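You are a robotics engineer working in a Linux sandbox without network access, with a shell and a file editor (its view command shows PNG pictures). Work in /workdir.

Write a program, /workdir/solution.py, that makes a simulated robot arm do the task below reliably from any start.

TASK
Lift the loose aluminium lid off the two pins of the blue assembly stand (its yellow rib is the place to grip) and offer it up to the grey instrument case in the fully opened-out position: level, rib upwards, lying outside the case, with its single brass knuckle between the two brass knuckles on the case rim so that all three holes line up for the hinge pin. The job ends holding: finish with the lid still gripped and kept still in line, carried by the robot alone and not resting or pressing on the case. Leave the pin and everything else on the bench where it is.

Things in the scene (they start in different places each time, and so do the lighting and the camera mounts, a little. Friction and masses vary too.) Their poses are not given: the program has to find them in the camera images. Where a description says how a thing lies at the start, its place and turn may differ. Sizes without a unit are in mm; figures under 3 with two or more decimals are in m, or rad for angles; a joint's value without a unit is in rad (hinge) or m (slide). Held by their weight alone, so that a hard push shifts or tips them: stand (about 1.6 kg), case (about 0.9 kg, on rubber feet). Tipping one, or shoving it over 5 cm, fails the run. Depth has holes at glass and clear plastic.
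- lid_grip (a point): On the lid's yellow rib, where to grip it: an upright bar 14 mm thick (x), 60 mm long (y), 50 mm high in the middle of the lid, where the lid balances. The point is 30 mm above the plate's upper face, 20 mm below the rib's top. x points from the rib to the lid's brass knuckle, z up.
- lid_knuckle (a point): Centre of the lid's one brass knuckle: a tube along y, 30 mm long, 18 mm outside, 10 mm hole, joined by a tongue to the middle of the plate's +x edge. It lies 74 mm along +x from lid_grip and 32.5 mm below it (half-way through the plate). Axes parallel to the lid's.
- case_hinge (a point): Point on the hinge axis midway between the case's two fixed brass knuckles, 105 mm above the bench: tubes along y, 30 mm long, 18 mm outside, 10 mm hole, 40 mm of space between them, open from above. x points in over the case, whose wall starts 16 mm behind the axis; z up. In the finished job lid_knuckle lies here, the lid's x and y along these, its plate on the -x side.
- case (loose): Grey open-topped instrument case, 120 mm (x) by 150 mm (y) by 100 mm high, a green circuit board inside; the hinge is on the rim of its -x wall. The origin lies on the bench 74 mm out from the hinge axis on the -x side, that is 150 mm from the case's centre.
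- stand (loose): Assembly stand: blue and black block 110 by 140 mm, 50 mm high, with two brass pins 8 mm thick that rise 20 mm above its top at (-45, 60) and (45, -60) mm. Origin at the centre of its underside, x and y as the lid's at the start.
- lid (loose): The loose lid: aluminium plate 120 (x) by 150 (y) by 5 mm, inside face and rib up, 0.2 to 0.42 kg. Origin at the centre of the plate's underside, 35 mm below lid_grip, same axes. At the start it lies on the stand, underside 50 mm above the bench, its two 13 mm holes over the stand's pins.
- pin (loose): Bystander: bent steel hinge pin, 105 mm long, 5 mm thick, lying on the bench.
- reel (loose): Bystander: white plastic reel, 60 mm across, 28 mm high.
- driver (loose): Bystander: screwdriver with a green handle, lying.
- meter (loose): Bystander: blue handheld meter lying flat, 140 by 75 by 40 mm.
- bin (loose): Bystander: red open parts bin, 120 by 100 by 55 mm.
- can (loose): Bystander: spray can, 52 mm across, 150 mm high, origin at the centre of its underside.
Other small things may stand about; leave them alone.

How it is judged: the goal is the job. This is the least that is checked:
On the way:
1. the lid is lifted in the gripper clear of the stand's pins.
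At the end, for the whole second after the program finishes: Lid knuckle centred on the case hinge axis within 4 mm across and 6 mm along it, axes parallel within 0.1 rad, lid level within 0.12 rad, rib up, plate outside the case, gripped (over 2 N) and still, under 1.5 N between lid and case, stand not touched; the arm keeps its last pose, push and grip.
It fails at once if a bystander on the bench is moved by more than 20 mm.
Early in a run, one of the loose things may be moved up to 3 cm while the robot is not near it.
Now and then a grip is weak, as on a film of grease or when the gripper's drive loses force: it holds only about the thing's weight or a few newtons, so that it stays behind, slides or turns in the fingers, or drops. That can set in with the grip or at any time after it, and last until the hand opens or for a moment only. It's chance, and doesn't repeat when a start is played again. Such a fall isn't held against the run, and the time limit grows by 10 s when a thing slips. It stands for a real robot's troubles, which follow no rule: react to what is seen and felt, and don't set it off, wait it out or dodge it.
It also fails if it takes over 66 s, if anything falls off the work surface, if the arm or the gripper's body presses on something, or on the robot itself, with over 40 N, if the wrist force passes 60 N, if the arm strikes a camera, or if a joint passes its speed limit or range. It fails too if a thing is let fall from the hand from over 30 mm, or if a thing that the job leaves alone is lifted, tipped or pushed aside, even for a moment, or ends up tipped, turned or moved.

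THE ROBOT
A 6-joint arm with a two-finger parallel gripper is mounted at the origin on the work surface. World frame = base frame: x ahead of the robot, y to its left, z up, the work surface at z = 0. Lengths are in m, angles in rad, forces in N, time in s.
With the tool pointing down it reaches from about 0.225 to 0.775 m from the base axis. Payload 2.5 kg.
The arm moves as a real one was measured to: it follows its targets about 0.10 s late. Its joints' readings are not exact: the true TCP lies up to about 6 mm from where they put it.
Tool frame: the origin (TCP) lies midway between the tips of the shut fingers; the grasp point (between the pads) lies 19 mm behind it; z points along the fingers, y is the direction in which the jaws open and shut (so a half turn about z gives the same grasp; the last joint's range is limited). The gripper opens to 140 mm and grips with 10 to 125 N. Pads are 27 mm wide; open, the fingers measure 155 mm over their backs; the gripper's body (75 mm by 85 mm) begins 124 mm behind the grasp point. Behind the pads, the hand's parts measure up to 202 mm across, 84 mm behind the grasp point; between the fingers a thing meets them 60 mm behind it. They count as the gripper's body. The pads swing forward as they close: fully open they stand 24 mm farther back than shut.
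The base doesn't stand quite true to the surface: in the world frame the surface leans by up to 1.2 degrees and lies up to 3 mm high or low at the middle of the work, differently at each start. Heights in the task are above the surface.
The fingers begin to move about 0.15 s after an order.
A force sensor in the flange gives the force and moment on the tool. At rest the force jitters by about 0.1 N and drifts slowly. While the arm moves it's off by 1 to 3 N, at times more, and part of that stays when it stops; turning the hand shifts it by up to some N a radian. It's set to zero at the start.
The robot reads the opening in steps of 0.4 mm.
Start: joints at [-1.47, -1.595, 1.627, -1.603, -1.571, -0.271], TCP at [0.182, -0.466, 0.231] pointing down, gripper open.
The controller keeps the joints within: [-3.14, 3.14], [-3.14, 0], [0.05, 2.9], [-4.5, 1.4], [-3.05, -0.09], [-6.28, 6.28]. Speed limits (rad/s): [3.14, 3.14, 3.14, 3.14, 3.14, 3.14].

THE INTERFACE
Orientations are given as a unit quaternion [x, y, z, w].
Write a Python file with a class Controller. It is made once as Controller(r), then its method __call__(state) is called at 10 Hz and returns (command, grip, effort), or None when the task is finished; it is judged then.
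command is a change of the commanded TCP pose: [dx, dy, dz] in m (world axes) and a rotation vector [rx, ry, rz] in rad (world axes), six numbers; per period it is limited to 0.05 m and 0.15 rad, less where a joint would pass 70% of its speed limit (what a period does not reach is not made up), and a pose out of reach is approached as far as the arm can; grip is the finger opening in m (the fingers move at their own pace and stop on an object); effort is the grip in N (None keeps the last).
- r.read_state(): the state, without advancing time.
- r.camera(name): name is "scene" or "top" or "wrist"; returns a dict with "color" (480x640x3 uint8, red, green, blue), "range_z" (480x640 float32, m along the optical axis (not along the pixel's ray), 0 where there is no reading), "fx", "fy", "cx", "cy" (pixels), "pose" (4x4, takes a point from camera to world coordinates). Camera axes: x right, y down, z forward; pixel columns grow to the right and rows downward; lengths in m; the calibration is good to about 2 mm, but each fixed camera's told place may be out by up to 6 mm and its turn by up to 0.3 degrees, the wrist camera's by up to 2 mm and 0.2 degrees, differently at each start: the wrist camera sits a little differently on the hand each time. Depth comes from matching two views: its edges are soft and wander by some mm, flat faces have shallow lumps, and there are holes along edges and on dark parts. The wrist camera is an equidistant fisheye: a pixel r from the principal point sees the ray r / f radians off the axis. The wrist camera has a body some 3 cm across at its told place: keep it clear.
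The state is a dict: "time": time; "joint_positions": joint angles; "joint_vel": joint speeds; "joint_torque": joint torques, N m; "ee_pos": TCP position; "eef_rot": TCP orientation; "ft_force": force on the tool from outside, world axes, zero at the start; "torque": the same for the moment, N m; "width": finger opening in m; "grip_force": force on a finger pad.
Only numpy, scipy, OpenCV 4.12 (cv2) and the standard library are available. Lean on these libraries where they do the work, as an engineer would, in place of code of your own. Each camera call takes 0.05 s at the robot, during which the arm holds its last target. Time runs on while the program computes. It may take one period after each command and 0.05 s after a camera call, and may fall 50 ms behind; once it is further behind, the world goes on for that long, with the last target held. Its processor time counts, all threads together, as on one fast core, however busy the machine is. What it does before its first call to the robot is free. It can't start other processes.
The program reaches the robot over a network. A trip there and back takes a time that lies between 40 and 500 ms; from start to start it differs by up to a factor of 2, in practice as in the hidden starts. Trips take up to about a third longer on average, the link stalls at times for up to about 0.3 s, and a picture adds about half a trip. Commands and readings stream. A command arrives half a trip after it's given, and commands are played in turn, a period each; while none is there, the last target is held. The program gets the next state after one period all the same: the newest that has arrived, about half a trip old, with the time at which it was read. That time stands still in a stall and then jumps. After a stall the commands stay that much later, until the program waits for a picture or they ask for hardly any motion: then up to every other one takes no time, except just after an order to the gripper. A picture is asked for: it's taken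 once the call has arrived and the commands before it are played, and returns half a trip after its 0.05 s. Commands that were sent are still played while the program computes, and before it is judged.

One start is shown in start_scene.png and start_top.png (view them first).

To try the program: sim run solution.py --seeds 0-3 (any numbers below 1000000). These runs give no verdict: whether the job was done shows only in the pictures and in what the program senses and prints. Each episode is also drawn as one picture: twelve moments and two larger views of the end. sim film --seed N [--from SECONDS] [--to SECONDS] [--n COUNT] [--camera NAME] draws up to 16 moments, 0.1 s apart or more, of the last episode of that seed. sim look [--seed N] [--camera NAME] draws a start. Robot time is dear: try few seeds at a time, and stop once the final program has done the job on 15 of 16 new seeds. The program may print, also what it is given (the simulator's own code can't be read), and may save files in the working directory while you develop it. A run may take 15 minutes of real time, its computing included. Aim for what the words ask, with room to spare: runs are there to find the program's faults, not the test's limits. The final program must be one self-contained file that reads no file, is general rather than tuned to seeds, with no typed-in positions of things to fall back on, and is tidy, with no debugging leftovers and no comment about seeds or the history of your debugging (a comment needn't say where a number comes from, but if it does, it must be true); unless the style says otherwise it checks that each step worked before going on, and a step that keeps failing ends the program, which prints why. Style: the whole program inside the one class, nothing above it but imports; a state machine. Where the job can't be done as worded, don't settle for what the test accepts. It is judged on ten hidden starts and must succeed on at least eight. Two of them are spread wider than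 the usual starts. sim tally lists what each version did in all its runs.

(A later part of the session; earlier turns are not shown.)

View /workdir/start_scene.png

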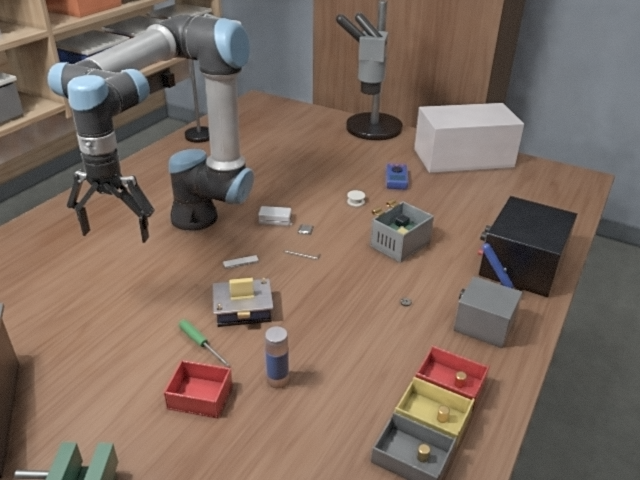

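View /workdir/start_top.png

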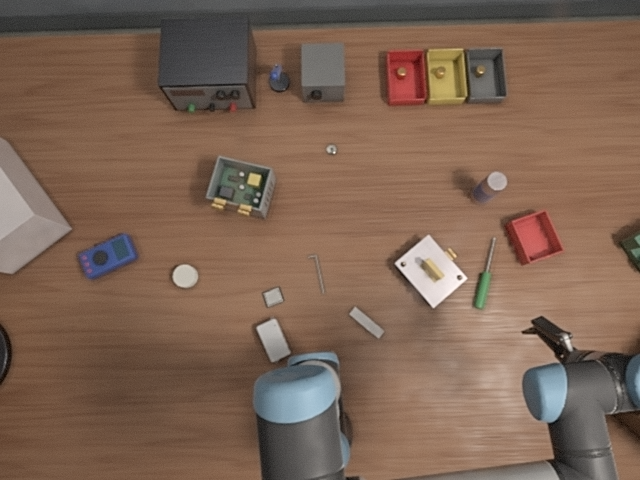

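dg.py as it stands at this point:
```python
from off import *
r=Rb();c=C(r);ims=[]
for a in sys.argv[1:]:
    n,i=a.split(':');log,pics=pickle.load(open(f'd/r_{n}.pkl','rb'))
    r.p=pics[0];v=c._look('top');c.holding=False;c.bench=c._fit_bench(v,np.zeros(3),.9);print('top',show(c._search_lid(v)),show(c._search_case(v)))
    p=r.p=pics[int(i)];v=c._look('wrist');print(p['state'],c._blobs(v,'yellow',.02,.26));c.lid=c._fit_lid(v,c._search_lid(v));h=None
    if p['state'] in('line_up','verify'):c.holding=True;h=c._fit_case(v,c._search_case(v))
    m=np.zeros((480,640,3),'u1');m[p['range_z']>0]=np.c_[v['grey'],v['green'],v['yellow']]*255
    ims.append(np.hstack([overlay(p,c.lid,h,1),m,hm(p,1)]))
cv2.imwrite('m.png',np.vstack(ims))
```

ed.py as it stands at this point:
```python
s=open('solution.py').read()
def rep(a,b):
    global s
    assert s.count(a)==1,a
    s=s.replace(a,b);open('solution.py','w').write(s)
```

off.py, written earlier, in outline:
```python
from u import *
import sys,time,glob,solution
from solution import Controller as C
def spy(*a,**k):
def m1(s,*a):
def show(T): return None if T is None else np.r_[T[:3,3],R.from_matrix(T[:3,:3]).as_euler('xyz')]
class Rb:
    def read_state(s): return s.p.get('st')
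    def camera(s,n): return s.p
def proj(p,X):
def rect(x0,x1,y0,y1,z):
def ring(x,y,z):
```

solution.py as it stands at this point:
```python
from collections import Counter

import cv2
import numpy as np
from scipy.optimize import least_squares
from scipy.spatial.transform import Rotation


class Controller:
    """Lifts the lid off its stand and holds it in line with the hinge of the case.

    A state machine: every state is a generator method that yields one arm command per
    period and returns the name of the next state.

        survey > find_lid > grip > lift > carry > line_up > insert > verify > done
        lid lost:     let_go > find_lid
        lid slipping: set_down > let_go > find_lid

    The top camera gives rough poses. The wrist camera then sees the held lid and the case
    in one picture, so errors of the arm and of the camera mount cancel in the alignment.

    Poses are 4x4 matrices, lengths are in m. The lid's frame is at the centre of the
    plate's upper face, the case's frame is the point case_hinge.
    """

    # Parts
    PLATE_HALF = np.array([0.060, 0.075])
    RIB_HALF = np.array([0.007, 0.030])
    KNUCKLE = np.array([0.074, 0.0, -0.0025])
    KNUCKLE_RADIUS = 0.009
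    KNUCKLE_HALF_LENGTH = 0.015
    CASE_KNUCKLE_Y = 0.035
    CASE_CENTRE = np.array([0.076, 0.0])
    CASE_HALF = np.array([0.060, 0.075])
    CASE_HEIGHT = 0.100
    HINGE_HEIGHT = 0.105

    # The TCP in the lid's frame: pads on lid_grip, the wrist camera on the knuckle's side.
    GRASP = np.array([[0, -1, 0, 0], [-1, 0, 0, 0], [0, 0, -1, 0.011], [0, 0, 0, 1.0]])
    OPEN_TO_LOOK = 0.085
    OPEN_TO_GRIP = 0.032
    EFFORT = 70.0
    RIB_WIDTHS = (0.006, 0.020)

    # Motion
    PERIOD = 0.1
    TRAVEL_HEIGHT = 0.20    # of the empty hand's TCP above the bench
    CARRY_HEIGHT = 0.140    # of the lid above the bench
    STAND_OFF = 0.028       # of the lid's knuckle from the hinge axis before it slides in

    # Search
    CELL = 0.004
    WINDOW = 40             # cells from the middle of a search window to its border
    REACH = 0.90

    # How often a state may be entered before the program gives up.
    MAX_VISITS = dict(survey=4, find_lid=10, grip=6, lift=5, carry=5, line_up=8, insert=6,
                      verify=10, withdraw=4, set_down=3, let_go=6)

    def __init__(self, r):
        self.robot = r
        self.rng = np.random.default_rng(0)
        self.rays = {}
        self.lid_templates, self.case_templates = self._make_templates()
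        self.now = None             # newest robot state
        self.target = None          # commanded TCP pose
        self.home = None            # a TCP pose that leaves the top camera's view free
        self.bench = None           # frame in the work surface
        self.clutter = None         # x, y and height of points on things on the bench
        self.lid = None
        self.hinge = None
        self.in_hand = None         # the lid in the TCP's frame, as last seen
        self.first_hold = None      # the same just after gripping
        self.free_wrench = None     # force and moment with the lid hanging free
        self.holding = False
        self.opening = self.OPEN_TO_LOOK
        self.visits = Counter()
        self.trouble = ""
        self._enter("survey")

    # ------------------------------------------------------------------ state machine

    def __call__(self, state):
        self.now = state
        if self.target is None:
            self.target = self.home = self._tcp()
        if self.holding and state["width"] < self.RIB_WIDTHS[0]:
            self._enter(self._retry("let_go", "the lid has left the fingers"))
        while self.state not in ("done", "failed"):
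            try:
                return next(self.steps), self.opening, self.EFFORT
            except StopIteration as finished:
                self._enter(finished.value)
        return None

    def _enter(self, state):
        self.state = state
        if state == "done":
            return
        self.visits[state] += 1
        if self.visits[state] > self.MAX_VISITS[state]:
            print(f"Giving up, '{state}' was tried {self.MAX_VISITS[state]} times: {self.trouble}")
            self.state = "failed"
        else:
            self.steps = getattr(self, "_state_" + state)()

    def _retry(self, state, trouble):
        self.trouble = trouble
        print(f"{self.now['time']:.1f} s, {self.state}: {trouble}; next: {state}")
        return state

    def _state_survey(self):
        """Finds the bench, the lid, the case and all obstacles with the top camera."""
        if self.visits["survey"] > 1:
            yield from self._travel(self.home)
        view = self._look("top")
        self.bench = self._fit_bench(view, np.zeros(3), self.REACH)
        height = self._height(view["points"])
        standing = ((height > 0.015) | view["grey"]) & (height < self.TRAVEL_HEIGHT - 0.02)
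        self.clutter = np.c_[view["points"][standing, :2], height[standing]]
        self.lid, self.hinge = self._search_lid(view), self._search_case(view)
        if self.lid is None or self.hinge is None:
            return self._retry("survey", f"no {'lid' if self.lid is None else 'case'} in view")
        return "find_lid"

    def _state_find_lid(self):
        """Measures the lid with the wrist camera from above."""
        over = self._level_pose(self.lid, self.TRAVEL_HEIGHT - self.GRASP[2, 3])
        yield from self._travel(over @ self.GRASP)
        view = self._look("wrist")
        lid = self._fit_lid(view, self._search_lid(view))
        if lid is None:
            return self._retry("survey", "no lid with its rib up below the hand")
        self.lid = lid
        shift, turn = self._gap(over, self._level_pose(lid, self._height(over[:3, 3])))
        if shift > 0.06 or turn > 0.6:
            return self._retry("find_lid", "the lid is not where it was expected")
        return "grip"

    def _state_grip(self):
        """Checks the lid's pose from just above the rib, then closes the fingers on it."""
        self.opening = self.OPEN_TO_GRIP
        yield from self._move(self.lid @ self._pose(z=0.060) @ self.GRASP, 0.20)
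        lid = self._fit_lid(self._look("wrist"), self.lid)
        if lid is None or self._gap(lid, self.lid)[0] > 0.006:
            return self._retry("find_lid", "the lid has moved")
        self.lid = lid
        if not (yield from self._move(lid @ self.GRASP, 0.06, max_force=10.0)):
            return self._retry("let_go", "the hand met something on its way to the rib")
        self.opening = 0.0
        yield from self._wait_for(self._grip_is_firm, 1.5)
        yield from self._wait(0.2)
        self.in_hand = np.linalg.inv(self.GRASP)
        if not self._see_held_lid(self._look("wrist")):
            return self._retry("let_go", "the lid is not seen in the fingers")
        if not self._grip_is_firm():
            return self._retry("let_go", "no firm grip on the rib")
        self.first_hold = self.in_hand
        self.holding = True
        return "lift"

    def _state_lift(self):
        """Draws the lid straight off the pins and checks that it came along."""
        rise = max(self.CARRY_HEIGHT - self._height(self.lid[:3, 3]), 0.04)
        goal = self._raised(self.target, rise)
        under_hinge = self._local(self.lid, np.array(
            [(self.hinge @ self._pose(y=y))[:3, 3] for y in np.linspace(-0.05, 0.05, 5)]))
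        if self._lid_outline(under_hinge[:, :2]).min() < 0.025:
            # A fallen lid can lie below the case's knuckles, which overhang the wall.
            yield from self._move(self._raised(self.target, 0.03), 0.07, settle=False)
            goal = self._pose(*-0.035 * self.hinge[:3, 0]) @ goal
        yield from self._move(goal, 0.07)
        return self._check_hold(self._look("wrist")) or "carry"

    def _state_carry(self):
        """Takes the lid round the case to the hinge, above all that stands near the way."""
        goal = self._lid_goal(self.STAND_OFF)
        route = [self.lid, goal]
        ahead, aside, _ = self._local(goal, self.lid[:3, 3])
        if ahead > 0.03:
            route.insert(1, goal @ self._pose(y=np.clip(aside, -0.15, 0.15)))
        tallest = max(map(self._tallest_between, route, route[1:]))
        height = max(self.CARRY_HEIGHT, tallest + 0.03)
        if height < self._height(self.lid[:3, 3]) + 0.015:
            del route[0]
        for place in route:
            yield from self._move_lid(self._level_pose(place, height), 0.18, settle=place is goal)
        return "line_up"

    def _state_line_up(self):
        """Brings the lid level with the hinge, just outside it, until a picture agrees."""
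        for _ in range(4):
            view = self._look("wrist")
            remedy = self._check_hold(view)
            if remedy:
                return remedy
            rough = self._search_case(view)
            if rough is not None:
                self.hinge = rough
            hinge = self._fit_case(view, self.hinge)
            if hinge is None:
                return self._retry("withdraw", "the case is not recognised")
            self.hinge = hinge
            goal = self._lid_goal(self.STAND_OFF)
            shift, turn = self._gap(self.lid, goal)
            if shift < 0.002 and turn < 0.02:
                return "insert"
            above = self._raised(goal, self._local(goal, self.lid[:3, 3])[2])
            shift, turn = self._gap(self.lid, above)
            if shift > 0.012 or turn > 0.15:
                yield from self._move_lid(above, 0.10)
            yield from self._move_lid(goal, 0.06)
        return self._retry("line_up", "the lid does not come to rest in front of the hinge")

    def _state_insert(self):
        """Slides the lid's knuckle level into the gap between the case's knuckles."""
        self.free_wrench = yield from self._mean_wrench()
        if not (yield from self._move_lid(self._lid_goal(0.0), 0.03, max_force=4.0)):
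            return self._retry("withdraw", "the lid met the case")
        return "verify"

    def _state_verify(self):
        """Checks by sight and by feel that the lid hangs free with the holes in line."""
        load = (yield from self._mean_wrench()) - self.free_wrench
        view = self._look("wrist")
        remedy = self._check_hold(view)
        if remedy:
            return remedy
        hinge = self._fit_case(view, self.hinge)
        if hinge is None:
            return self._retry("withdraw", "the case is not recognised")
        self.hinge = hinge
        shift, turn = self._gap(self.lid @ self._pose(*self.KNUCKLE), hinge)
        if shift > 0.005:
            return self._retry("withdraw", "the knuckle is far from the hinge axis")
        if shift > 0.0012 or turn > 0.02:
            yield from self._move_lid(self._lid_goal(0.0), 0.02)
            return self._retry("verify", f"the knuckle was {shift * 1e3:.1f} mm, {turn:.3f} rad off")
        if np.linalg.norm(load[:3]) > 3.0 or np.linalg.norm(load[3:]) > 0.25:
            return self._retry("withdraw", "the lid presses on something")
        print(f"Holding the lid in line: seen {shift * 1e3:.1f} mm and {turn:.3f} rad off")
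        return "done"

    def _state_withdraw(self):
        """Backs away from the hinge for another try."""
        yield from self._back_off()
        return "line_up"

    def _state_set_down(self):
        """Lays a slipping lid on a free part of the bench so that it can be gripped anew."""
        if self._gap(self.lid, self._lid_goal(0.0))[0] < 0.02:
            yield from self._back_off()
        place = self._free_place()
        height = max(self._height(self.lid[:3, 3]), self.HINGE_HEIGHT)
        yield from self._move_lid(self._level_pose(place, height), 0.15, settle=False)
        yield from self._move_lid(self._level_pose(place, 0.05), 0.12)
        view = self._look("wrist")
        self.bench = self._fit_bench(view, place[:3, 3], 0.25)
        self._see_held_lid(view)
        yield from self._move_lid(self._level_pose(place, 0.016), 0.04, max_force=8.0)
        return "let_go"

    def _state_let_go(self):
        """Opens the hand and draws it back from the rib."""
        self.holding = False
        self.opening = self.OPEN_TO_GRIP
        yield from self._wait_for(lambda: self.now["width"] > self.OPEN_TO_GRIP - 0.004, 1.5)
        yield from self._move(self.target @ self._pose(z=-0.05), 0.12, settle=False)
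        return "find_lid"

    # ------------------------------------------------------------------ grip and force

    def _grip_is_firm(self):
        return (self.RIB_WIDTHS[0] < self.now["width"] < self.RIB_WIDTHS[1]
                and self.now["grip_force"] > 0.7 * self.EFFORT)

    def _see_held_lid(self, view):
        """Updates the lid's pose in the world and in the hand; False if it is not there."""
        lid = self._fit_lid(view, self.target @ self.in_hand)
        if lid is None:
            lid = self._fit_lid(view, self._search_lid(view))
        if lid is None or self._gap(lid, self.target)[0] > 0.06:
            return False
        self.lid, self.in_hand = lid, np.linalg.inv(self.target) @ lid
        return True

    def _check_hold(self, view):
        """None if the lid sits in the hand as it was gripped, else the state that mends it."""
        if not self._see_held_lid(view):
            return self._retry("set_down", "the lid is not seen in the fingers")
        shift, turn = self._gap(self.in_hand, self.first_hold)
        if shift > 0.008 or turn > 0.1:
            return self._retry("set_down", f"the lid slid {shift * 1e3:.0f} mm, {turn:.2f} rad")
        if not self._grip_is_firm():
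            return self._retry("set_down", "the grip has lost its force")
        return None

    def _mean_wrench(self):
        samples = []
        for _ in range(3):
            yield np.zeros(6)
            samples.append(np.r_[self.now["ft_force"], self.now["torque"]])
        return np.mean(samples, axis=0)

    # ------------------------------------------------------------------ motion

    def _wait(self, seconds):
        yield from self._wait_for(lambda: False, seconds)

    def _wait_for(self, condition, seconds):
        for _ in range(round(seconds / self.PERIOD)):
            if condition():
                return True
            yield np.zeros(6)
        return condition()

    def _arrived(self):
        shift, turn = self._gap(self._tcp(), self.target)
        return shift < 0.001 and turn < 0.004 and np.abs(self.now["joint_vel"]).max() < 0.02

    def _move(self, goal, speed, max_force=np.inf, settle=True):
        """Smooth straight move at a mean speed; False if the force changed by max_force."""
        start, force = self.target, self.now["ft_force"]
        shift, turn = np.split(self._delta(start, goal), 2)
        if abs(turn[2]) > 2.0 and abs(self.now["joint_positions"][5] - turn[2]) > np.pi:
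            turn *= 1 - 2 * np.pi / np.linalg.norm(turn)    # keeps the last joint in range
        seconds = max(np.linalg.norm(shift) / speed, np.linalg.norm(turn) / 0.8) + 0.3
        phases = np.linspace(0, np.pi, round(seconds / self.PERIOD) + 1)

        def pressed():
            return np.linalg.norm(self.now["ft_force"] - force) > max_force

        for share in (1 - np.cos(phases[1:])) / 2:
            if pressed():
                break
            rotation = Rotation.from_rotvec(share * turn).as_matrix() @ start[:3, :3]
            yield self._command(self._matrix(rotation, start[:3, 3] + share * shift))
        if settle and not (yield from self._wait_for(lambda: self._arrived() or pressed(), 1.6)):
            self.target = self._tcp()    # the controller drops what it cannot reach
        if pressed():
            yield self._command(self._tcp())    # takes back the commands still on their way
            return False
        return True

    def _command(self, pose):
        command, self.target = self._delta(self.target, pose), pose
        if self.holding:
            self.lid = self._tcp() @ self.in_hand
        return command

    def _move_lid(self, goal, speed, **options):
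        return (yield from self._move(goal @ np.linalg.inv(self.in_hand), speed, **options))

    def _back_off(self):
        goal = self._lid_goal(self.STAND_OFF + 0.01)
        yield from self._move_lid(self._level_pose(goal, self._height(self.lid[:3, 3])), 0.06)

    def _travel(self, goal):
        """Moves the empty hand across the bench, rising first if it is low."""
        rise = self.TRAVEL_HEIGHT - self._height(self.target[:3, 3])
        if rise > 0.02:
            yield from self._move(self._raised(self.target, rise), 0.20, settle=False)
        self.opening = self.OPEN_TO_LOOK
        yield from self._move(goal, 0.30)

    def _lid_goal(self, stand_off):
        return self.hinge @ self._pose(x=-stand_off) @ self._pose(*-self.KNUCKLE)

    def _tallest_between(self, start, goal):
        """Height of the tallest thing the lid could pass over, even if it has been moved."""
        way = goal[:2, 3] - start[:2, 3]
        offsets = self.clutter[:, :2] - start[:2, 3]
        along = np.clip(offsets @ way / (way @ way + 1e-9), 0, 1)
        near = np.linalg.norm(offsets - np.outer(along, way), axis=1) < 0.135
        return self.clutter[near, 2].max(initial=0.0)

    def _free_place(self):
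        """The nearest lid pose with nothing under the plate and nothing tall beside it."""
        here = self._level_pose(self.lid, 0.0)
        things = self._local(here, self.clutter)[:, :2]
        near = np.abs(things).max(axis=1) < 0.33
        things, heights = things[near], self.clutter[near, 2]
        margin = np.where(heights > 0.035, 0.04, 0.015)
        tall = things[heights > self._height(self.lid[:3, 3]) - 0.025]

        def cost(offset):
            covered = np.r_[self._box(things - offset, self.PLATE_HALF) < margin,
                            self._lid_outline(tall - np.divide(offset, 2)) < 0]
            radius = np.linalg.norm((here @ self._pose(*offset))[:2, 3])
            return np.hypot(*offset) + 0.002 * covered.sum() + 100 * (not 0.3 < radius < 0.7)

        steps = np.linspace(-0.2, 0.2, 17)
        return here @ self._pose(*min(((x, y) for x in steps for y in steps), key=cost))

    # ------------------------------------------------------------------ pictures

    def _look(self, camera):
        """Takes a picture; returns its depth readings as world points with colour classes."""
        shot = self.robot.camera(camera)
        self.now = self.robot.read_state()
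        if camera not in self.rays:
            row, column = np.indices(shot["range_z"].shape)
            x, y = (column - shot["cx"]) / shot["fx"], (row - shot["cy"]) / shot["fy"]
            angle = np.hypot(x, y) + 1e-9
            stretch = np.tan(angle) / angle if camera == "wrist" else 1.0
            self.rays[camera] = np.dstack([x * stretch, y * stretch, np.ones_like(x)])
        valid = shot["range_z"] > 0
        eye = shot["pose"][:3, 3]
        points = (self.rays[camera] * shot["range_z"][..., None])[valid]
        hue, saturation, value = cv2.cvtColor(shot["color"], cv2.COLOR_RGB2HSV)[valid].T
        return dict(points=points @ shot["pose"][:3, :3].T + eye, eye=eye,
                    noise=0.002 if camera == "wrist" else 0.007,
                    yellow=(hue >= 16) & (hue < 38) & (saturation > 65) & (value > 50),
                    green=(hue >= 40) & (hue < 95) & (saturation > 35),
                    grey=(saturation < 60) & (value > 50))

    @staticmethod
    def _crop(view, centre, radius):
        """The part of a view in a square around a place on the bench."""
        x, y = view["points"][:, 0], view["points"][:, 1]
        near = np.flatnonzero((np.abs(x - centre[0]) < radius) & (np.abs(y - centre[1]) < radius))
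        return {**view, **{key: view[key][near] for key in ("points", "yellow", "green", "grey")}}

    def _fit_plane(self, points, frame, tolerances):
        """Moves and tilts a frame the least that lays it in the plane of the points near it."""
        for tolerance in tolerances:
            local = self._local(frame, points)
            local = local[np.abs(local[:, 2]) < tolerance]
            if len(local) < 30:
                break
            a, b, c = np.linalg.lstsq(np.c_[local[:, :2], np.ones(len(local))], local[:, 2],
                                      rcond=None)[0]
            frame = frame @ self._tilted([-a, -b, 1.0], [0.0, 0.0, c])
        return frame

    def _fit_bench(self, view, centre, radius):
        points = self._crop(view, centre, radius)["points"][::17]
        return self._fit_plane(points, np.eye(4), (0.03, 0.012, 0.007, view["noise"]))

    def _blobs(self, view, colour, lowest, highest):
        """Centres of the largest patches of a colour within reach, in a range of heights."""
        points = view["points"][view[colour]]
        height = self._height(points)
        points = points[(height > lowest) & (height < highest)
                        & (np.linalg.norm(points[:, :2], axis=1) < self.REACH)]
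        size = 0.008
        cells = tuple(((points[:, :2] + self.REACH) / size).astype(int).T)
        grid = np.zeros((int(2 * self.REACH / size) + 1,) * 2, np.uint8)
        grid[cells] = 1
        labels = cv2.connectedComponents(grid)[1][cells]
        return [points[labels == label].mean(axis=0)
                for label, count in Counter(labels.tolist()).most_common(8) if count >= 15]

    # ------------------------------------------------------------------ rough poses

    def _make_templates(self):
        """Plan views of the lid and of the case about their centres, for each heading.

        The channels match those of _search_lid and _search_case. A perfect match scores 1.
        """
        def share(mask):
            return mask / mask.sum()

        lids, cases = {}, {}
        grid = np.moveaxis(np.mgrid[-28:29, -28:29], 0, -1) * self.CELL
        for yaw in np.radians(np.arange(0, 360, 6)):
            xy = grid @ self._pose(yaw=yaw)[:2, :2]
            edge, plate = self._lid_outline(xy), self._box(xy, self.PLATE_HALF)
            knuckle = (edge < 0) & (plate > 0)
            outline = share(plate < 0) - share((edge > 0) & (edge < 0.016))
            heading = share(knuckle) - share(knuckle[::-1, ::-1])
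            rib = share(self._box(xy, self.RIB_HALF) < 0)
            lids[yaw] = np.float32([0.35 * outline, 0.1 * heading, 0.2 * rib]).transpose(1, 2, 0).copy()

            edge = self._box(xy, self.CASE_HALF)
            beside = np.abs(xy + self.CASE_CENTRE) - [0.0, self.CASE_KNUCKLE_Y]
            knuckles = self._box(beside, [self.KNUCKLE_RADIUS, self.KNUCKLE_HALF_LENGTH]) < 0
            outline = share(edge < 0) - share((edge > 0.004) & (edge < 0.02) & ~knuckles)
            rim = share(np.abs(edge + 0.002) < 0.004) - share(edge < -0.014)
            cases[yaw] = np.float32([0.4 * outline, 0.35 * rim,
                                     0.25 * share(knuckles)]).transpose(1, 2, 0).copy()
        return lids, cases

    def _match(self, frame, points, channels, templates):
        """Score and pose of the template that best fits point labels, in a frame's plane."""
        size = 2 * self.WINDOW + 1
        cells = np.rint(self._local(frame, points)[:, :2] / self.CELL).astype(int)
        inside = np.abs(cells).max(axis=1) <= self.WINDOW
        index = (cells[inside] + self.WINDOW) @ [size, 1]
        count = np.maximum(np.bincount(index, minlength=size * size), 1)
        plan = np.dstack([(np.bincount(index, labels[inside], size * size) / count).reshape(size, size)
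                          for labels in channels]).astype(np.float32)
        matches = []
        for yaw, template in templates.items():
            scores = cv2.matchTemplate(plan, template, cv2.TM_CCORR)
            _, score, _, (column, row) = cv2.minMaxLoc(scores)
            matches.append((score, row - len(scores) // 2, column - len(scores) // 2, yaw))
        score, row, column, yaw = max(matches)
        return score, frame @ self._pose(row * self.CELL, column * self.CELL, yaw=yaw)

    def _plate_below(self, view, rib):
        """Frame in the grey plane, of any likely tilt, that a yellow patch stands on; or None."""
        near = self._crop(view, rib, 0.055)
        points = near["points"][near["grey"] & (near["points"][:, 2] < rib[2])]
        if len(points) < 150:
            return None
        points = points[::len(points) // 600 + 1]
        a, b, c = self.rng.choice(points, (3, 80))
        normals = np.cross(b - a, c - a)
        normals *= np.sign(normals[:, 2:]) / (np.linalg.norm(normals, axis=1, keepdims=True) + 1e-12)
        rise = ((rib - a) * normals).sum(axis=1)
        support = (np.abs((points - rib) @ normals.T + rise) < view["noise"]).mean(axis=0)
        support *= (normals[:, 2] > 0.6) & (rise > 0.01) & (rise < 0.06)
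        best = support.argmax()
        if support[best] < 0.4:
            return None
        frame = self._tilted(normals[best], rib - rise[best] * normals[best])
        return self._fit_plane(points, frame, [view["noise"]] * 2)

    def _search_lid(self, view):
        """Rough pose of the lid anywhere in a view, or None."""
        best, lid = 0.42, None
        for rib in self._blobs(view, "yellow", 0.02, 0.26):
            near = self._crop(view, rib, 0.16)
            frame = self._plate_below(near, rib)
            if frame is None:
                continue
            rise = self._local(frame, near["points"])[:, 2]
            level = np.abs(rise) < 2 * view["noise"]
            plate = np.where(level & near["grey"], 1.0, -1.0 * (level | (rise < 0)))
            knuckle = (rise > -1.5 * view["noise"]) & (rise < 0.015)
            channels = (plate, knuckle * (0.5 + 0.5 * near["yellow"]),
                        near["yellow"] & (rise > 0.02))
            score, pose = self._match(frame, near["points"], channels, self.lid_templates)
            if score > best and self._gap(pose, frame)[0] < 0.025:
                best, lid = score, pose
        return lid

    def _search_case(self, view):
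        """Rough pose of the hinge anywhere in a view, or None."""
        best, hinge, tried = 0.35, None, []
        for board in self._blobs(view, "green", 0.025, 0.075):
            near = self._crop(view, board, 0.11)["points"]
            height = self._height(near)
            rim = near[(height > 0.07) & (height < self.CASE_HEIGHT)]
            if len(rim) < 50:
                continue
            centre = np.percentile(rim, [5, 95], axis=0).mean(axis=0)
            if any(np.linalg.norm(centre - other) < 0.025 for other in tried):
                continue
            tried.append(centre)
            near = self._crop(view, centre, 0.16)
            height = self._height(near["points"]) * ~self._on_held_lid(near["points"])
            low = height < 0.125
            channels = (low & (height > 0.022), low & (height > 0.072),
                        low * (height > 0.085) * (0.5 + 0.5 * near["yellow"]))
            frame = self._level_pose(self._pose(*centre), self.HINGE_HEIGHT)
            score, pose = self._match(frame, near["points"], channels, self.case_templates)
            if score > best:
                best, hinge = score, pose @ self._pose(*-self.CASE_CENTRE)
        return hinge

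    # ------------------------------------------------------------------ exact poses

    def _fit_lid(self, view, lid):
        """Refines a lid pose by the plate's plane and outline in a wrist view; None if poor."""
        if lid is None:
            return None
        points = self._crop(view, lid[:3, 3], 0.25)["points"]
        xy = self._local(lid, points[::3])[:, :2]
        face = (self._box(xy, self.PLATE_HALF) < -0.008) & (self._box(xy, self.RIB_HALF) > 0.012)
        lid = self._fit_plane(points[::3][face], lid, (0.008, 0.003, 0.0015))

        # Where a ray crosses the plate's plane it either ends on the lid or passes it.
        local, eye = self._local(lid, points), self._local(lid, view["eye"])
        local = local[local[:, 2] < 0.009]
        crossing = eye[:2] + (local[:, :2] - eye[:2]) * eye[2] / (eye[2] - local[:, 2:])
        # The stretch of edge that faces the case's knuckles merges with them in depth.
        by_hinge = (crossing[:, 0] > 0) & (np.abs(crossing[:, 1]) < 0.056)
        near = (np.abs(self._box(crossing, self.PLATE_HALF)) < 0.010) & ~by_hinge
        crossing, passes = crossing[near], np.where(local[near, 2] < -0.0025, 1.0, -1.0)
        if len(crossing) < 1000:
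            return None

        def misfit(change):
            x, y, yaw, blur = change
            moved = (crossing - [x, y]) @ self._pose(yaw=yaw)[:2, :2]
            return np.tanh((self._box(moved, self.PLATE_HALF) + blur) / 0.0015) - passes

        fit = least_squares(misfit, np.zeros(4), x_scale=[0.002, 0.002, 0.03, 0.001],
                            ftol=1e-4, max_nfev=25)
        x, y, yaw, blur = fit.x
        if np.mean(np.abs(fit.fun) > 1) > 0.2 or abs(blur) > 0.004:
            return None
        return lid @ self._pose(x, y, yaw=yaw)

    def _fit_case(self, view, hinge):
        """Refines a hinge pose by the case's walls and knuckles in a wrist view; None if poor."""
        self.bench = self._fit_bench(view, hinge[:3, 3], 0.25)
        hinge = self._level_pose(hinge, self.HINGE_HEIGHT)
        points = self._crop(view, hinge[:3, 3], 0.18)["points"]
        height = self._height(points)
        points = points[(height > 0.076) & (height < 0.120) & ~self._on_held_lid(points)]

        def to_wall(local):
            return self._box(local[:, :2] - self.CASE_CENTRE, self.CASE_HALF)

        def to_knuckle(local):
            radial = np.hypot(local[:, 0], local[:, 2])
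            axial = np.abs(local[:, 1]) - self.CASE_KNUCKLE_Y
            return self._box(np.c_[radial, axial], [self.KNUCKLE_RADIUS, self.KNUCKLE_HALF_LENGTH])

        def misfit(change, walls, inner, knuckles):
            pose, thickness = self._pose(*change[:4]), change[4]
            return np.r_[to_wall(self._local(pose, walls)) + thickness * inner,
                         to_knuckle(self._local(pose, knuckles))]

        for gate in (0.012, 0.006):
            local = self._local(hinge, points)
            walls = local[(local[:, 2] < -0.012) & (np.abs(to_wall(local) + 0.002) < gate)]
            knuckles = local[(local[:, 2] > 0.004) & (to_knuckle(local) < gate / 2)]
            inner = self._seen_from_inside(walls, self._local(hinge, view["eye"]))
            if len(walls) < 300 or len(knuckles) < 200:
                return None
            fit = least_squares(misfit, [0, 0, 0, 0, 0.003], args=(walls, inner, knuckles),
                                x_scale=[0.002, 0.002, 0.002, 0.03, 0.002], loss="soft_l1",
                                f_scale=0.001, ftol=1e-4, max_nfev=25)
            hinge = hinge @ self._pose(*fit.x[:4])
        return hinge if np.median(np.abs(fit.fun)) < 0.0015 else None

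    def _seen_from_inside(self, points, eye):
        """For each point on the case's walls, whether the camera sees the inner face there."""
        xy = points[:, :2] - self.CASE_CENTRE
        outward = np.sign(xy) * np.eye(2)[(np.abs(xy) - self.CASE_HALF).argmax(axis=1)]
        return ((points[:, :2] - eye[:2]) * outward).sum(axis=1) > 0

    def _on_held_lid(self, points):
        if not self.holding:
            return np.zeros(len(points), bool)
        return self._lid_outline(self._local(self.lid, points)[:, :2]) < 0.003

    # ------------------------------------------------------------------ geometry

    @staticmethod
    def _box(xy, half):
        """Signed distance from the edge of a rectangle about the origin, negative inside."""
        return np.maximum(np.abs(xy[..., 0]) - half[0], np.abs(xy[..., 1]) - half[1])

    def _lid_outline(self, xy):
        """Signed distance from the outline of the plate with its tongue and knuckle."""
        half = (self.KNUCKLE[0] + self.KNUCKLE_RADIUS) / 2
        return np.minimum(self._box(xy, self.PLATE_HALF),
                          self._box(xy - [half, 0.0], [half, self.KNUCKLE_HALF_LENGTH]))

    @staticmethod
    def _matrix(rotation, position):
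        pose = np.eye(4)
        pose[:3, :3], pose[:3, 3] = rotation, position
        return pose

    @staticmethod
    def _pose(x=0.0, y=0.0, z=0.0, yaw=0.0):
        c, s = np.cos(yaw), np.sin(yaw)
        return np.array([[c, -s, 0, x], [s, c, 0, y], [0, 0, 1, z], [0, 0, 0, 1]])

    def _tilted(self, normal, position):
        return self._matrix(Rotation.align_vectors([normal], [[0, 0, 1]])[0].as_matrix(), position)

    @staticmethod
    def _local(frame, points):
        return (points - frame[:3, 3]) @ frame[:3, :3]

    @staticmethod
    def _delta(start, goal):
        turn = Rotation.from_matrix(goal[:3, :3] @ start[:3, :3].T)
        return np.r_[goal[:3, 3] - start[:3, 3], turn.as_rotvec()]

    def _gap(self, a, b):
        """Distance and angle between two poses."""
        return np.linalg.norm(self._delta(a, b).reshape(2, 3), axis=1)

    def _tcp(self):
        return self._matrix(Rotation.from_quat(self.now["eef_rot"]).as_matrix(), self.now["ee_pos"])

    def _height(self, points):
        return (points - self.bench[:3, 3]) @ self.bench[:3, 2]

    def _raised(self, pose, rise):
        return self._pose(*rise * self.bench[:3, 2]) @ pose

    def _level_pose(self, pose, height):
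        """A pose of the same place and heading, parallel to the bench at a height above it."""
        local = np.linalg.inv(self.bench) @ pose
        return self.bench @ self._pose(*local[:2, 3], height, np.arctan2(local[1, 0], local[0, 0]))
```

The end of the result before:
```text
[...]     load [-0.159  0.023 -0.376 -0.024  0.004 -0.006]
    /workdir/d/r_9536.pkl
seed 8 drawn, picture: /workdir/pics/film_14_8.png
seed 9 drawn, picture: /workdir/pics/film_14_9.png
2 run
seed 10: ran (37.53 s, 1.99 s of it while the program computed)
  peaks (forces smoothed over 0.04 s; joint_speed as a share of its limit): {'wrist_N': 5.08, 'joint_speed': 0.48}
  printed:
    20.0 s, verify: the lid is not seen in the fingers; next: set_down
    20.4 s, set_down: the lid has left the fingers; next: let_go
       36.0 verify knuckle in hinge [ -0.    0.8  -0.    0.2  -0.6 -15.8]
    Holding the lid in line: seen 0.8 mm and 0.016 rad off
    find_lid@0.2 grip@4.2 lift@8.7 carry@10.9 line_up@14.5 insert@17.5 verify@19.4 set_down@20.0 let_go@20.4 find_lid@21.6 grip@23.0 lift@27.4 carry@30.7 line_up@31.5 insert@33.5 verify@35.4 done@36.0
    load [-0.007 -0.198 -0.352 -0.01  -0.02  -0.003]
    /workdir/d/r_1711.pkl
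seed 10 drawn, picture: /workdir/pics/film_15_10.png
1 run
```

```bash
cd /workdir; python3 dg.py 9536:11 9536:12 9536:13 | grep -v "^      match 0.[0-3]"
```

View /workdir/m.png

```text
      match 0.73 [ 0.6256 -0.272   0.0512  0.0133  0.0236  0.5237]
      match 0.48 [ 0.7852  0.1905  0.0968 -0.0032  0.0143  0.3141]
top [ 0.6256 -0.272   0.0512  0.0133  0.0236  0.5237] [ 0.7129  0.167   0.0979 -0.0032  0.0143  0.3141]
find_lid [array([ 0.5996, -0.0807,  0.046 ]), array([0.8141, 0.1817, 0.0609]), array([ 0.5471, -0.236 ,  0.0625]), array([ 0.6832, -0.2994,  0.0596])]
      match 0.63 [ 0.5965 -0.0755  0.0016 -0.0084  0.0303 -2.723 ]
      match 0.45 [ 0.5948 -0.268   0.0444 -0.0175  0.0086 -1.0472]
      match 0.44 [ 0.6349 -0.2636  0.0437 -0.0003 -0.0154 -2.8275]
      fit [-1.2086  2.4409 34.4504  0.4368] 5120 med 0.0029 bad 0.060 5
      match 0.73 [ 0.6258 -0.2757  0.0512  0.014   0.023   0.5239]
      match 0.48 [ 0.7852  0.1905  0.0968 -0.0032  0.0143  0.3141]
top [ 0.6258 -0.2757  0.0512  0.014   0.023   0.5239] [ 0.7129  0.167   0.0979 -0.0032  0.0143  0.3141]
find_lid [array([0.719 , 0.1822, 0.0986]), array([0.8122, 0.1822, 0.0585]), array([ 0.5976, -0.0736,  0.0456])]
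      match 0.67 [ 0.5985 -0.0728  0.0013  0.0119 -0.0275  0.4188]
      fit [-0.9923 -1.5235 28.048   0.9095] 6561 med 0.0024 bad 0.054 5
      match 0.72 [ 0.6226 -0.2722  0.0513  0.0131  0.0226  0.5236]
      match 0.48 [ 0.7852  0.1905  0.0968 -0.0032  0.0143  0.3141]
top [ 0.6226 -0.2722  0.0513  0.0131  0.0226  0.5236] [ 0.7129  0.167   0.0979 -0.0032  0.0143  0.3141]
find_lid [array([ 0.5997, -0.0785,  0.0457]), array([0.8146, 0.1809, 0.0573]), array([0.746 , 0.148 , 0.0885]), array([ 0.5485, -0.2361,  0.0607])]
      match 0.66 [ 0.6003 -0.0776  0.0013  0.0073 -0.0271  0.4187]
      match 0.41 [ 0.5961 -0.2683  0.0444 -0.0218  0.0024 -1.152 ]
      fit [-0.4732  1.0803 29.3007  0.6416] 6510 med 0.0028 bad 0.056 5
```

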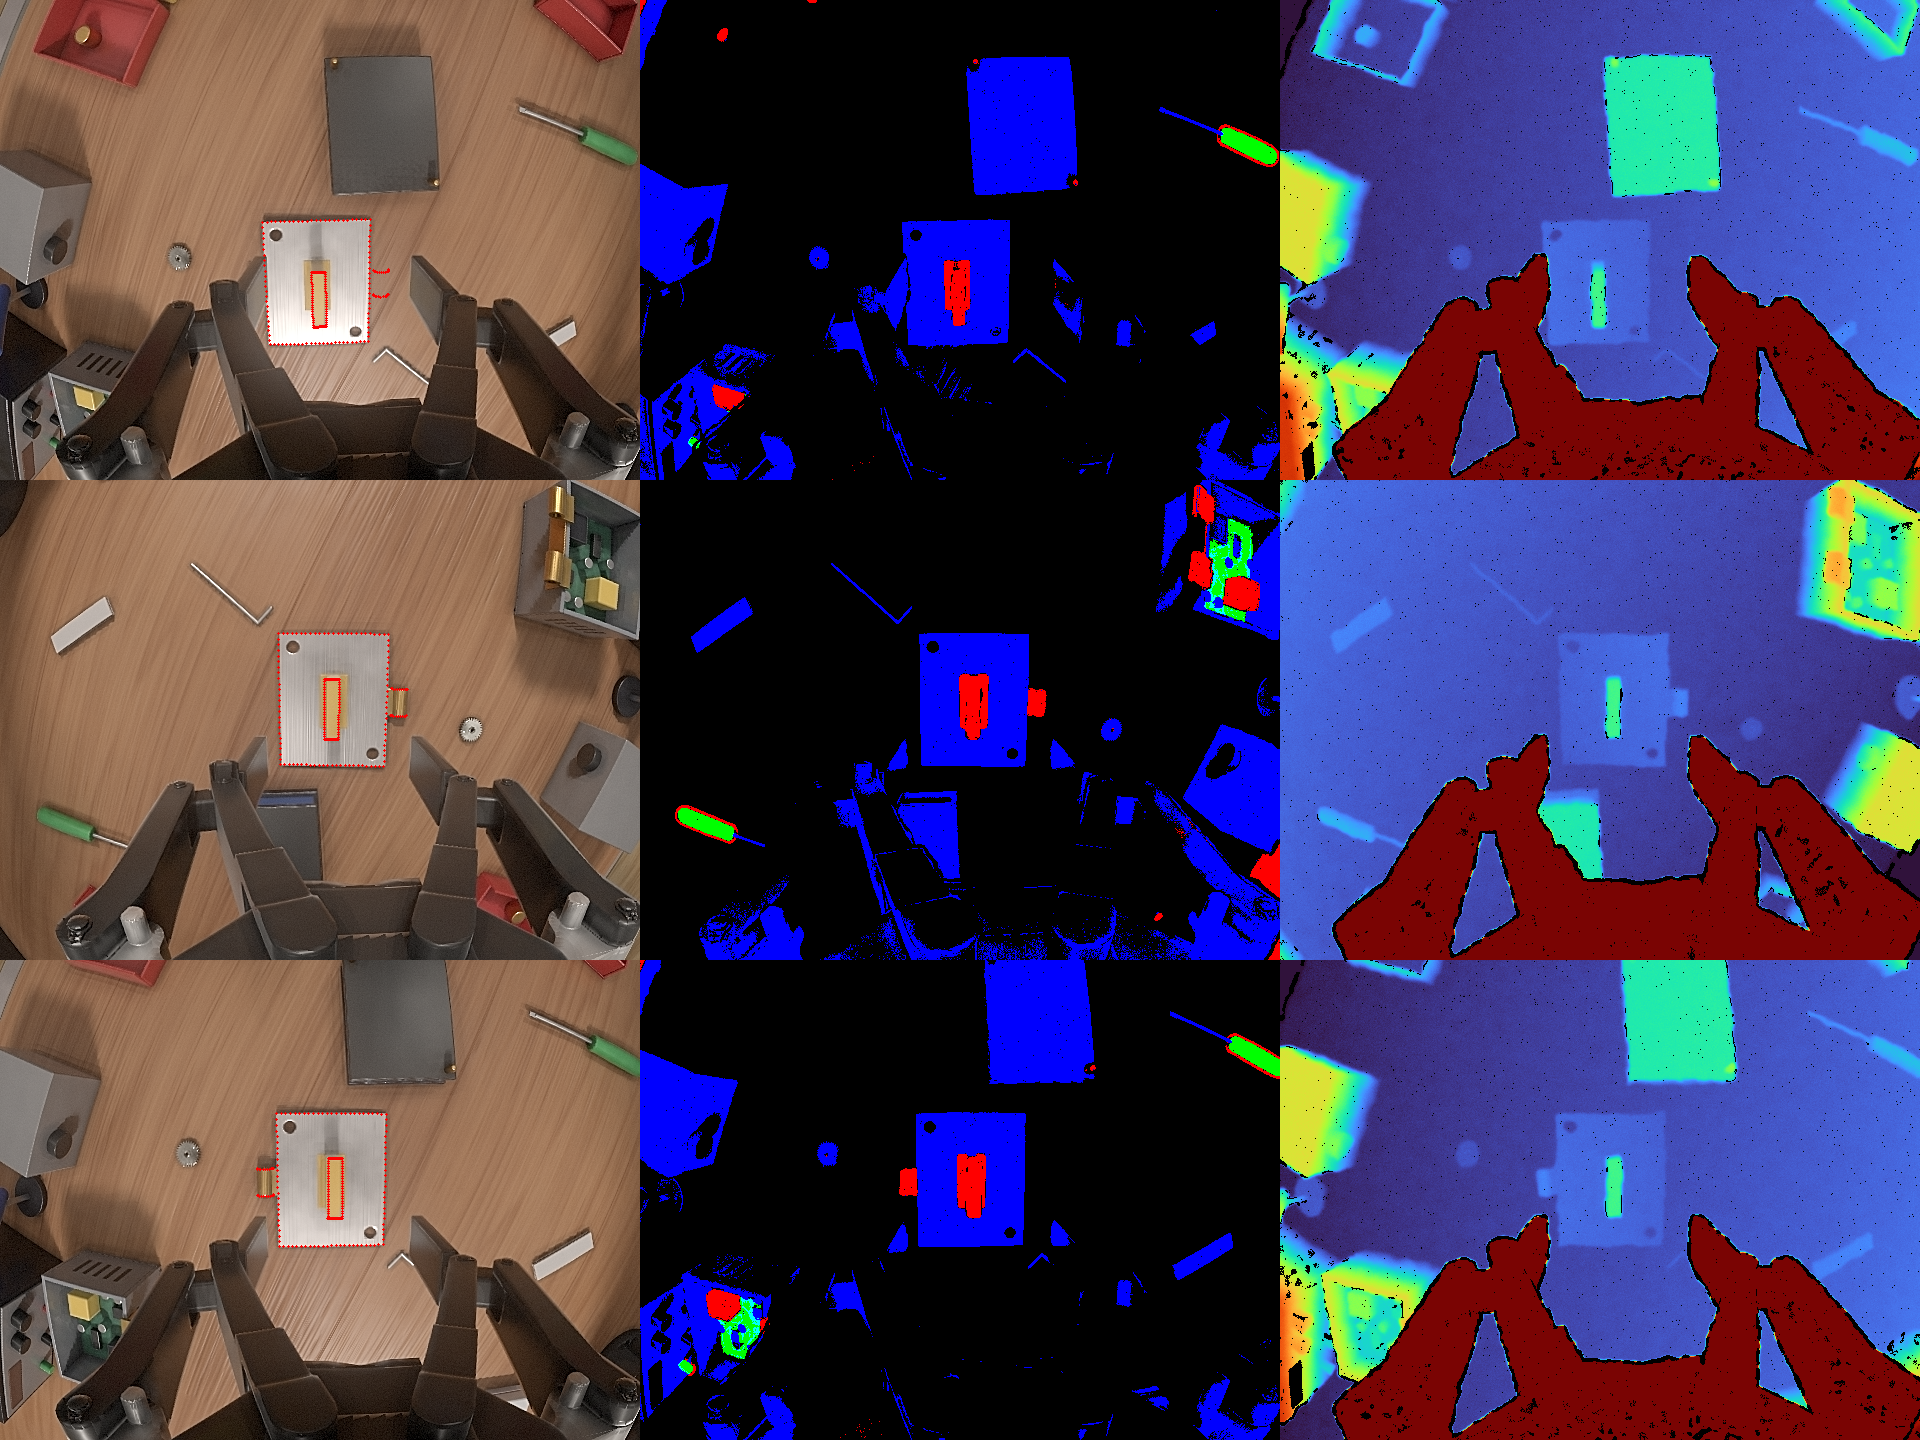

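```bash
cd /workdir; python3 - <<'E'
from ed import rep
rep('''            knuckle = (rise > -1.5 * view["noise"]) & (rise < 0.015)
            channels = (plate, knuckle * (0.5 + 0.5 * near["yellow"]),
                        near["yellow"] & (rise > 0.02))
''','''            # A side seen to be bare counts against the knuckle, a hidden side does not.
            brass = (rise > -1.5 * view["noise"]) * (0.5 + 0.5 * near["yellow"])
            channels = (plate, (rise < 0.015) * (brass - 0.6), near["yellow"] & (rise > 0.02))
''')
rep("WINDOW = 40 ","WINDOW = 45 ")
rep("REACH = 0.90","REACH = 1.0             # things farther from the base are ignored")
rep("self._crop(view, rib, 0.16)","self._crop(view, rib, self.WINDOW * self.CELL)")
rep("self._crop(view, centre, 0.16)","self._crop(view, centre, self.WINDOW * self.CELL)")
rep("find_lid > grip > lift","find_lid > reach > grip > lift")
rep('''find_lid=10, grip=6, lift=5, carry=5, line_up=8, insert=6,
                      verify=10,''','''find_lid=10, reach=6, grip=9, lift=5, carry=5, line_up=8,
                      insert=6, verify=10,''')
rep('''        return "grip"

    def _state_grip(self):
        """Checks the lid's pose from just above the rib, then closes the fingers on it."""''','''        return "reach"

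    def _state_reach(self):
        """Checks the lid's pose from just above the rib, then lowers the fingers round it."""''')
rep('''        self.opening = 0.0
''','''        return "grip"

    def _state_grip(self):
        """Closes the fingers and checks that they hold the rib firmly."""
        yield from self._open_hand()
        self.opening = 0.0
''')
rep('''self._retry("let_go", "no firm grip''','''self._retry("grip", "no firm grip''')
rep('''        self.opening = self.OPEN_TO_GRIP
        yield from self._wait_for(lambda: self.now["width"] > self.OPEN_TO_GRIP - 0.004, 1.5)
''','''        yield from self._open_hand()
''')
rep('''    def _grip_is_firm(self):''','''    def _open_hand(self):
        self.opening = self.OPEN_TO_GRIP
        yield from self._wait_for(lambda: self.now["width"] > self.OPEN_TO_GRIP - 0.004, 1.5)

    def _grip_is_firm(self):''')
rep('''lids[yaw] = np.float32([0.35 * outline, 0.1 * heading, 0.2 * rib]).transpose(1, 2, 0).copy()''','''lids[yaw] = np.float32(np.dstack([0.35 * outline, 0.1 * heading, 0.2 * rib]))''')
rep('''np.float32([0.4 * outline, 0.35 * rim,
                                     0.25 * share(knuckles)]).transpose(1, 2, 0).copy()''','''np.float32(np.dstack([0.4 * outline, 0.35 * rim, 0.25 * share(knuckles)]))''')
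rep('''        plan = np.dstack([(np.bincount(index, labels[inside], size * size) / count).reshape(size, size)
                          for labels in channels]).astype(np.float32)
''','''        means = [np.bincount(index, labels[inside], size * size) / count for labels in channels]
        plan = np.float32(np.dstack(means)).reshape(size, size, -1)
''')
rep('''            return self._retry("verify", f"the knuckle was {shift * 1e3:.1f} mm, {turn:.3f} rad off")''','''            return self._retry("verify", f"the knuckle was {shift * 1e3:.1f} mm off")''')
E
cat > reg.py <<'E'
from off import *
solution.least_squares=ls;sc=[]
def m2(s,*a):
    r=m0(s,*a);sc.append(round(r[0],2));return r
C._match=m2
r=Rb();c=C(r)
for f in sorted(glob.glob('d/r_*')):
    log,pics=pickle.load(open(f,'rb'));c.holding=False
    r.p=pics[0];v=c._look('top');c.bench=c._fit_bench(v,np.zeros(3),c.REACH)
    sc.clear();l=c._search_lid(v);a=sorted(sc)[::-1][:2];sc.clear();h=c._search_case(v)
    L=next((p['lid'] for p in pics if p['lid'] is not None),l);H=next((p['hinge'] for p in pics if p['hinge'] is not None),h)
    g=c._crop(v,(h@c._pose(.076))[:3,3],.06)['green'].sum();y=c._crop(v,l[:3,3],.035)['yellow'].sum()
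    S=cv2.cvtColor(r.p['color'],cv2.COLOR_RGB2HSV)[r.p['range_z']>0];q=c._local(l,v['points'])
    print(f,a,c._gap(l,L),sc,c._gap(h,H),'green',g,'yel',y,'plateS',np.median(S[(c._box(q,c.PLATE_HALF)<0),1]),'ribHSV',np.median(S[(c._box(q,c.RIB_HALF)<0)],0),end=' | ')
    for p in pics:
        if p['state']=='find_lid':
            r.p=p;v=c._look('wrist');sc.clear();o=c._fit_lid(v,c._search_lid(v));print(max(sc),round(show(o)[5],2),end='; ')
    print()
E
OMP_NUM_THREADS=1 python3 reg.py
```

```text
d/r_1711.pkl [0.82, 0.71] [0.0078 0.0254] [0.56, 0.14, 0.05] [0.0172 0.052 ] green 683 yel 244 plateS 13.0 ribHSV [ 22. 103. 198.] | 0.7 -0.32; 0.67 0.27; 
d/r_1882.pkl [0.83, 0.41] [0.0018 0.0596] [0.58, 0.09, 0.05] [0.0179 0.0168] green 562 yel 273 plateS 20.0 ribHSV [ 19. 105. 199.] | 0.71 0.01; 0.71 0.01; 
d/r_2823.pkl [0.79, 0.35] [0.011  0.0508] [0.57, 0.14, 0.05] [0.0215 0.0249] green 580 yel 240 plateS 9.0 ribHSV [ 18. 108. 185.] | 0.7 -0.43; 
d/r_3425.pkl [0.75, 0.32] [0.0095 0.0427] [0.54, 0.14, 0.05] [0.0198 0.0376] green 609 yel 257 plateS 11.0 ribHSV [ 21. 106. 192.] | 0.71 -0.03; 0.73 -0.19; 
d/r_5003.pkl [0.79, 0.46] [0.0052 0.0661] [0.58, 0.09, 0.05] [0.0179 0.0093] green 712 yel 245 plateS 18.0 ribHSV [ 19. 108. 150.] | 0.69 -0.67; 0.68 -0.66; 0.69 -0.2; 0.67 -0.2; 
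d/r_5316.pkl [0.77, 0.31] [0.0083 0.0893] [0.03, 0.59, 0.05] [0.0179 0.0448] green 112 yel 241 plateS 6.0 ribHSV [ 19. 100. 184.] | 0.7 -0.43; 0.71 0.26; 
d/r_7065.pkl [0.79, 0.3] [0.01   0.0374] [0.6, 0.12, 0.05] [0.0375 0.0208] green 746 yel 263 plateS 8.0 ribHSV [ 23. 101. 192.] | 0.69 -0.07; 0.79 -0.17; 0.69 -0.17; 
d/r_7477.pkl [0.77, 0.38] [0.0133 0.0595] [0.57, 0.1, 0.06] [0.0143 0.0755] green 701 yel 267 plateS 18.0 ribHSV [ 21. 102. 207.] | 0.69 -0.57; 
d/r_8115.pkl [0.76, 0.71] [0.0044 0.0192] [0.54, 0.11, 0.05] [0.0287 0.0662] green 728 yel 235 plateS 13.0 ribHSV [ 23. 107. 168.] | 0.67 0.62; 
d/r_826.pkl [0.78, 0.35] [0.0142 0.0167] [0.58, 0.03, 0.06] [0.0182 0.0118] green 653 yel 265 plateS 12.0 ribHSV [ 18. 109. 186.] | 0.69 0.32; 
d/r_9536.pkl [0.73, 0.41] [0.0137 0.0266] [0.49, 0.12, 0.11] [0.012  0.0108] green 576 yel 290 plateS 25.0 ribHSV [ 19. 112. 188.] | 0.69 0.5; 0.69 0.5; 0.67 0.49; 0.66 0.45; 0.7 0.45; 0.69 0.45;
```

```bash
cd /workdir; python3 - <<'E'
from ed import rep
rep('''cv2.cvtColor(shot["color"], cv2.COLOR_RGB2HSV)[valid].T''','''self._balanced_hsv(shot["color"])[valid].T''')
rep('''    @staticmethod
    def _crop(''','''    @staticmethod
    def _balanced_hsv(colour):
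        """HSV of a picture with the light's tint, read off its palest pixels, taken out."""
        sample = colour[::6, ::6].reshape(-1, 3).astype(float) + 1
        paleness = sample.min(axis=1) / sample.max(axis=1)
        paleness *= (sample.min(axis=1) > 45) & (sample.max(axis=1) < 245)
        white = np.median(sample[paleness >= np.quantile(paleness, 0.9)], axis=0)
        return cv2.cvtColor(cv2.transform(colour, np.diag(white.mean() / white)), cv2.COLOR_RGB2HSV)

    @staticmethod
    def _crop(''')
rep("(hue >= 16)","(hue >= 15)")
rep("(saturation > 35)","(saturation > 30)")
E
sed -i "s/S=cv2.cvtColor(r.p\['color'\],cv2.COLOR_RGB2HSV)/S=c._balanced_hsv(r.p['color'])/" reg.py; OMP_NUM_THREADS=1 python3 reg.py
cat > tint.py <<'E'
from off import *
solution.least_squares=ls;C._match=m0
r=Rb();c=C(r)
for f in sorted(glob.glob('d/r_*')):
    log,pics=pickle.load(open(f,'rb'));out=[]
    a=next(p for p in pics if p['lid'] is not None);b=next(p for p in pics if p['hinge'] is not None)
    for g in([1.08,1,.9],[.92,1,1.1],[1.05,.95,1.05],[.95,1.05,.95],[.6]*3,[1.35]*3):
        def lk(p):
            r.p=dict(p,color=cv2.transform(p['color'],np.diag(g).astype(float)));return c._look(p['name'])
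        ok=lambda x,y,t:'.' if x is not None and (c._gap(x,y)<[t,.15]).all() else 'X'
        c.holding=False;v=lk(pics[0]);c.bench=c._fit_bench(v,np.zeros(3),1.)
        s=ok(c._search_lid(v),a['lid'],.05)+ok(c._search_case(v),b['hinge'],.05)
        v=lk(a);s+=ok(c._fit_lid(v,c._search_lid(v)),a['lid'],.001)
        v=lk(b);c.holding=True;c.lid=b['lid'];h=c._search_case(v);s+=ok(None if h is None else c._fit_case(v,h),b['hinge'],.001);out.append(s)
    print(f,out)
E
OMP_NUM_THREADS=1 python3 tint.py
```

```text
d/r_1711.pkl [0.82, 0.34] [0.0073 0.0246] [0.56, 0.14, 0.05] [0.0172 0.052 ] green 807 yel 214 plateS 6.0 ribHSV [ 23.  95. 192.] | 0.7 -0.32; 0.67 0.27; 
d/r_1882.pkl [0.84, 0.4] [0.0034 0.0571] [0.58, 0.09, 0.05] [0.0179 0.0168] green 641 yel 271 plateS 16.0 ribHSV [ 20.  98. 196.] | 0.72 0.01; 0.72 0.01; 
d/r_2823.pkl [0.8, 0.36] [0.0148 0.0508] [0.57, 0.14, 0.05] [0.0215 0.0249] green 679 yel 220 plateS 6.0 ribHSV [ 18.   93.  188.5] | 0.71 -0.43; 
d/r_3425.pkl [0.78, 0.31] [0.0087 0.0471] [0.54, 0.14, 0.05] [0.0198 0.0376] green 719 yel 221 plateS 11.0 ribHSV [ 23.   97.5 185. ] | 0.72 -0.03; 0.72 -0.19; 
d/r_5003.pkl [0.8, 0.36] [0.0064 0.0438] [0.58, 0.09, 0.05] [0.0179 0.0093] green 829 yel 209 plateS 6.0 ribHSV [ 20.  96. 146.] | 0.69 -0.67; 0.68 -0.66; 0.69 -0.2; 0.67 -0.2; 
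d/r_5316.pkl [0.75, 0.3] [0.009  0.0194] [0.58, 0.03, 0.05] [0.0181 0.0448] green 271 yel 228 plateS 4.0 ribHSV [ 19.  98. 164.] | 0.7 -0.43; 0.71 0.26; 
d/r_7065.pkl [0.79, 0.33] [0.0106 0.0388] [0.6, 0.12, 0.05] [0.0375 0.0208] green 837 yel 246 plateS 6.0 ribHSV [ 23.  99. 189.] | 0.7 -0.07; 0.78 -0.17; 0.7 -0.17; 
d/r_7477.pkl [0.77, 0.38] [0.0111 0.0604] [0.57, 0.1, 0.06] [0.012  0.0305] green 868 yel 215 plateS 4.0 ribHSV [ 23.  87. 198.] | 0.69 -0.57; 
d/r_8115.pkl [0.76, 0.63] [0.004  0.0184] [0.54, 0.11, 0.05] [0.0287 0.0662] green 766 yel 235 plateS 13.0 ribHSV [ 23.  106.5 168. ] | 0.68 0.62; 
d/r_826.pkl [0.78, 0.35] [0.0144 0.0184] [0.58, 0.03, 0.06] [0.0182 0.0118] green 704 yel 271 plateS 15.0 ribHSV [ 18. 111. 183.] | 0.69 0.32; 
d/r_9536.pkl [0.75, 0.33] [0.0113 0.0287] [0.5, 0.12, 0.11] [0.0123 0.0108] green 695 yel 217 plateS 7.0 ribHSV [ 19.  96. 179.] | 0.69 0.5; 0.68 0.5; 0.67 0.49; 0.63 0.45; 0.7 0.45; 0.7 0.45; 
d/r_1711.pkl ['....', '....', '....', '....', '....', '....']
d/r_1882.pkl ['....', '....', '....', '....', '....', '....']
d/r_2823.pkl ['....', '....', '....', '....', '....', '....']
d/r_3425.pkl ['....', '....', '....', '....', '....', '....']
d/r_5003.pkl ['....', '....', '....', '....', '....', '....']
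d/r_5316.pkl ['....', '....', '....', '....', '....', '....']
d/r_7065.pkl ['....', '....', '....', '....', '....', '....']
d/r_7477.pkl ['....', '....', '....', '....', '....', '....']
d/r_8115.pkl ['....', '....', '....', '....', '....', '....']
d/r_826.pkl ['....', '....', '....', '....', '....', '....']
d/r_9536.pkl ['....', '....', '....', '....', '....', '....']
```

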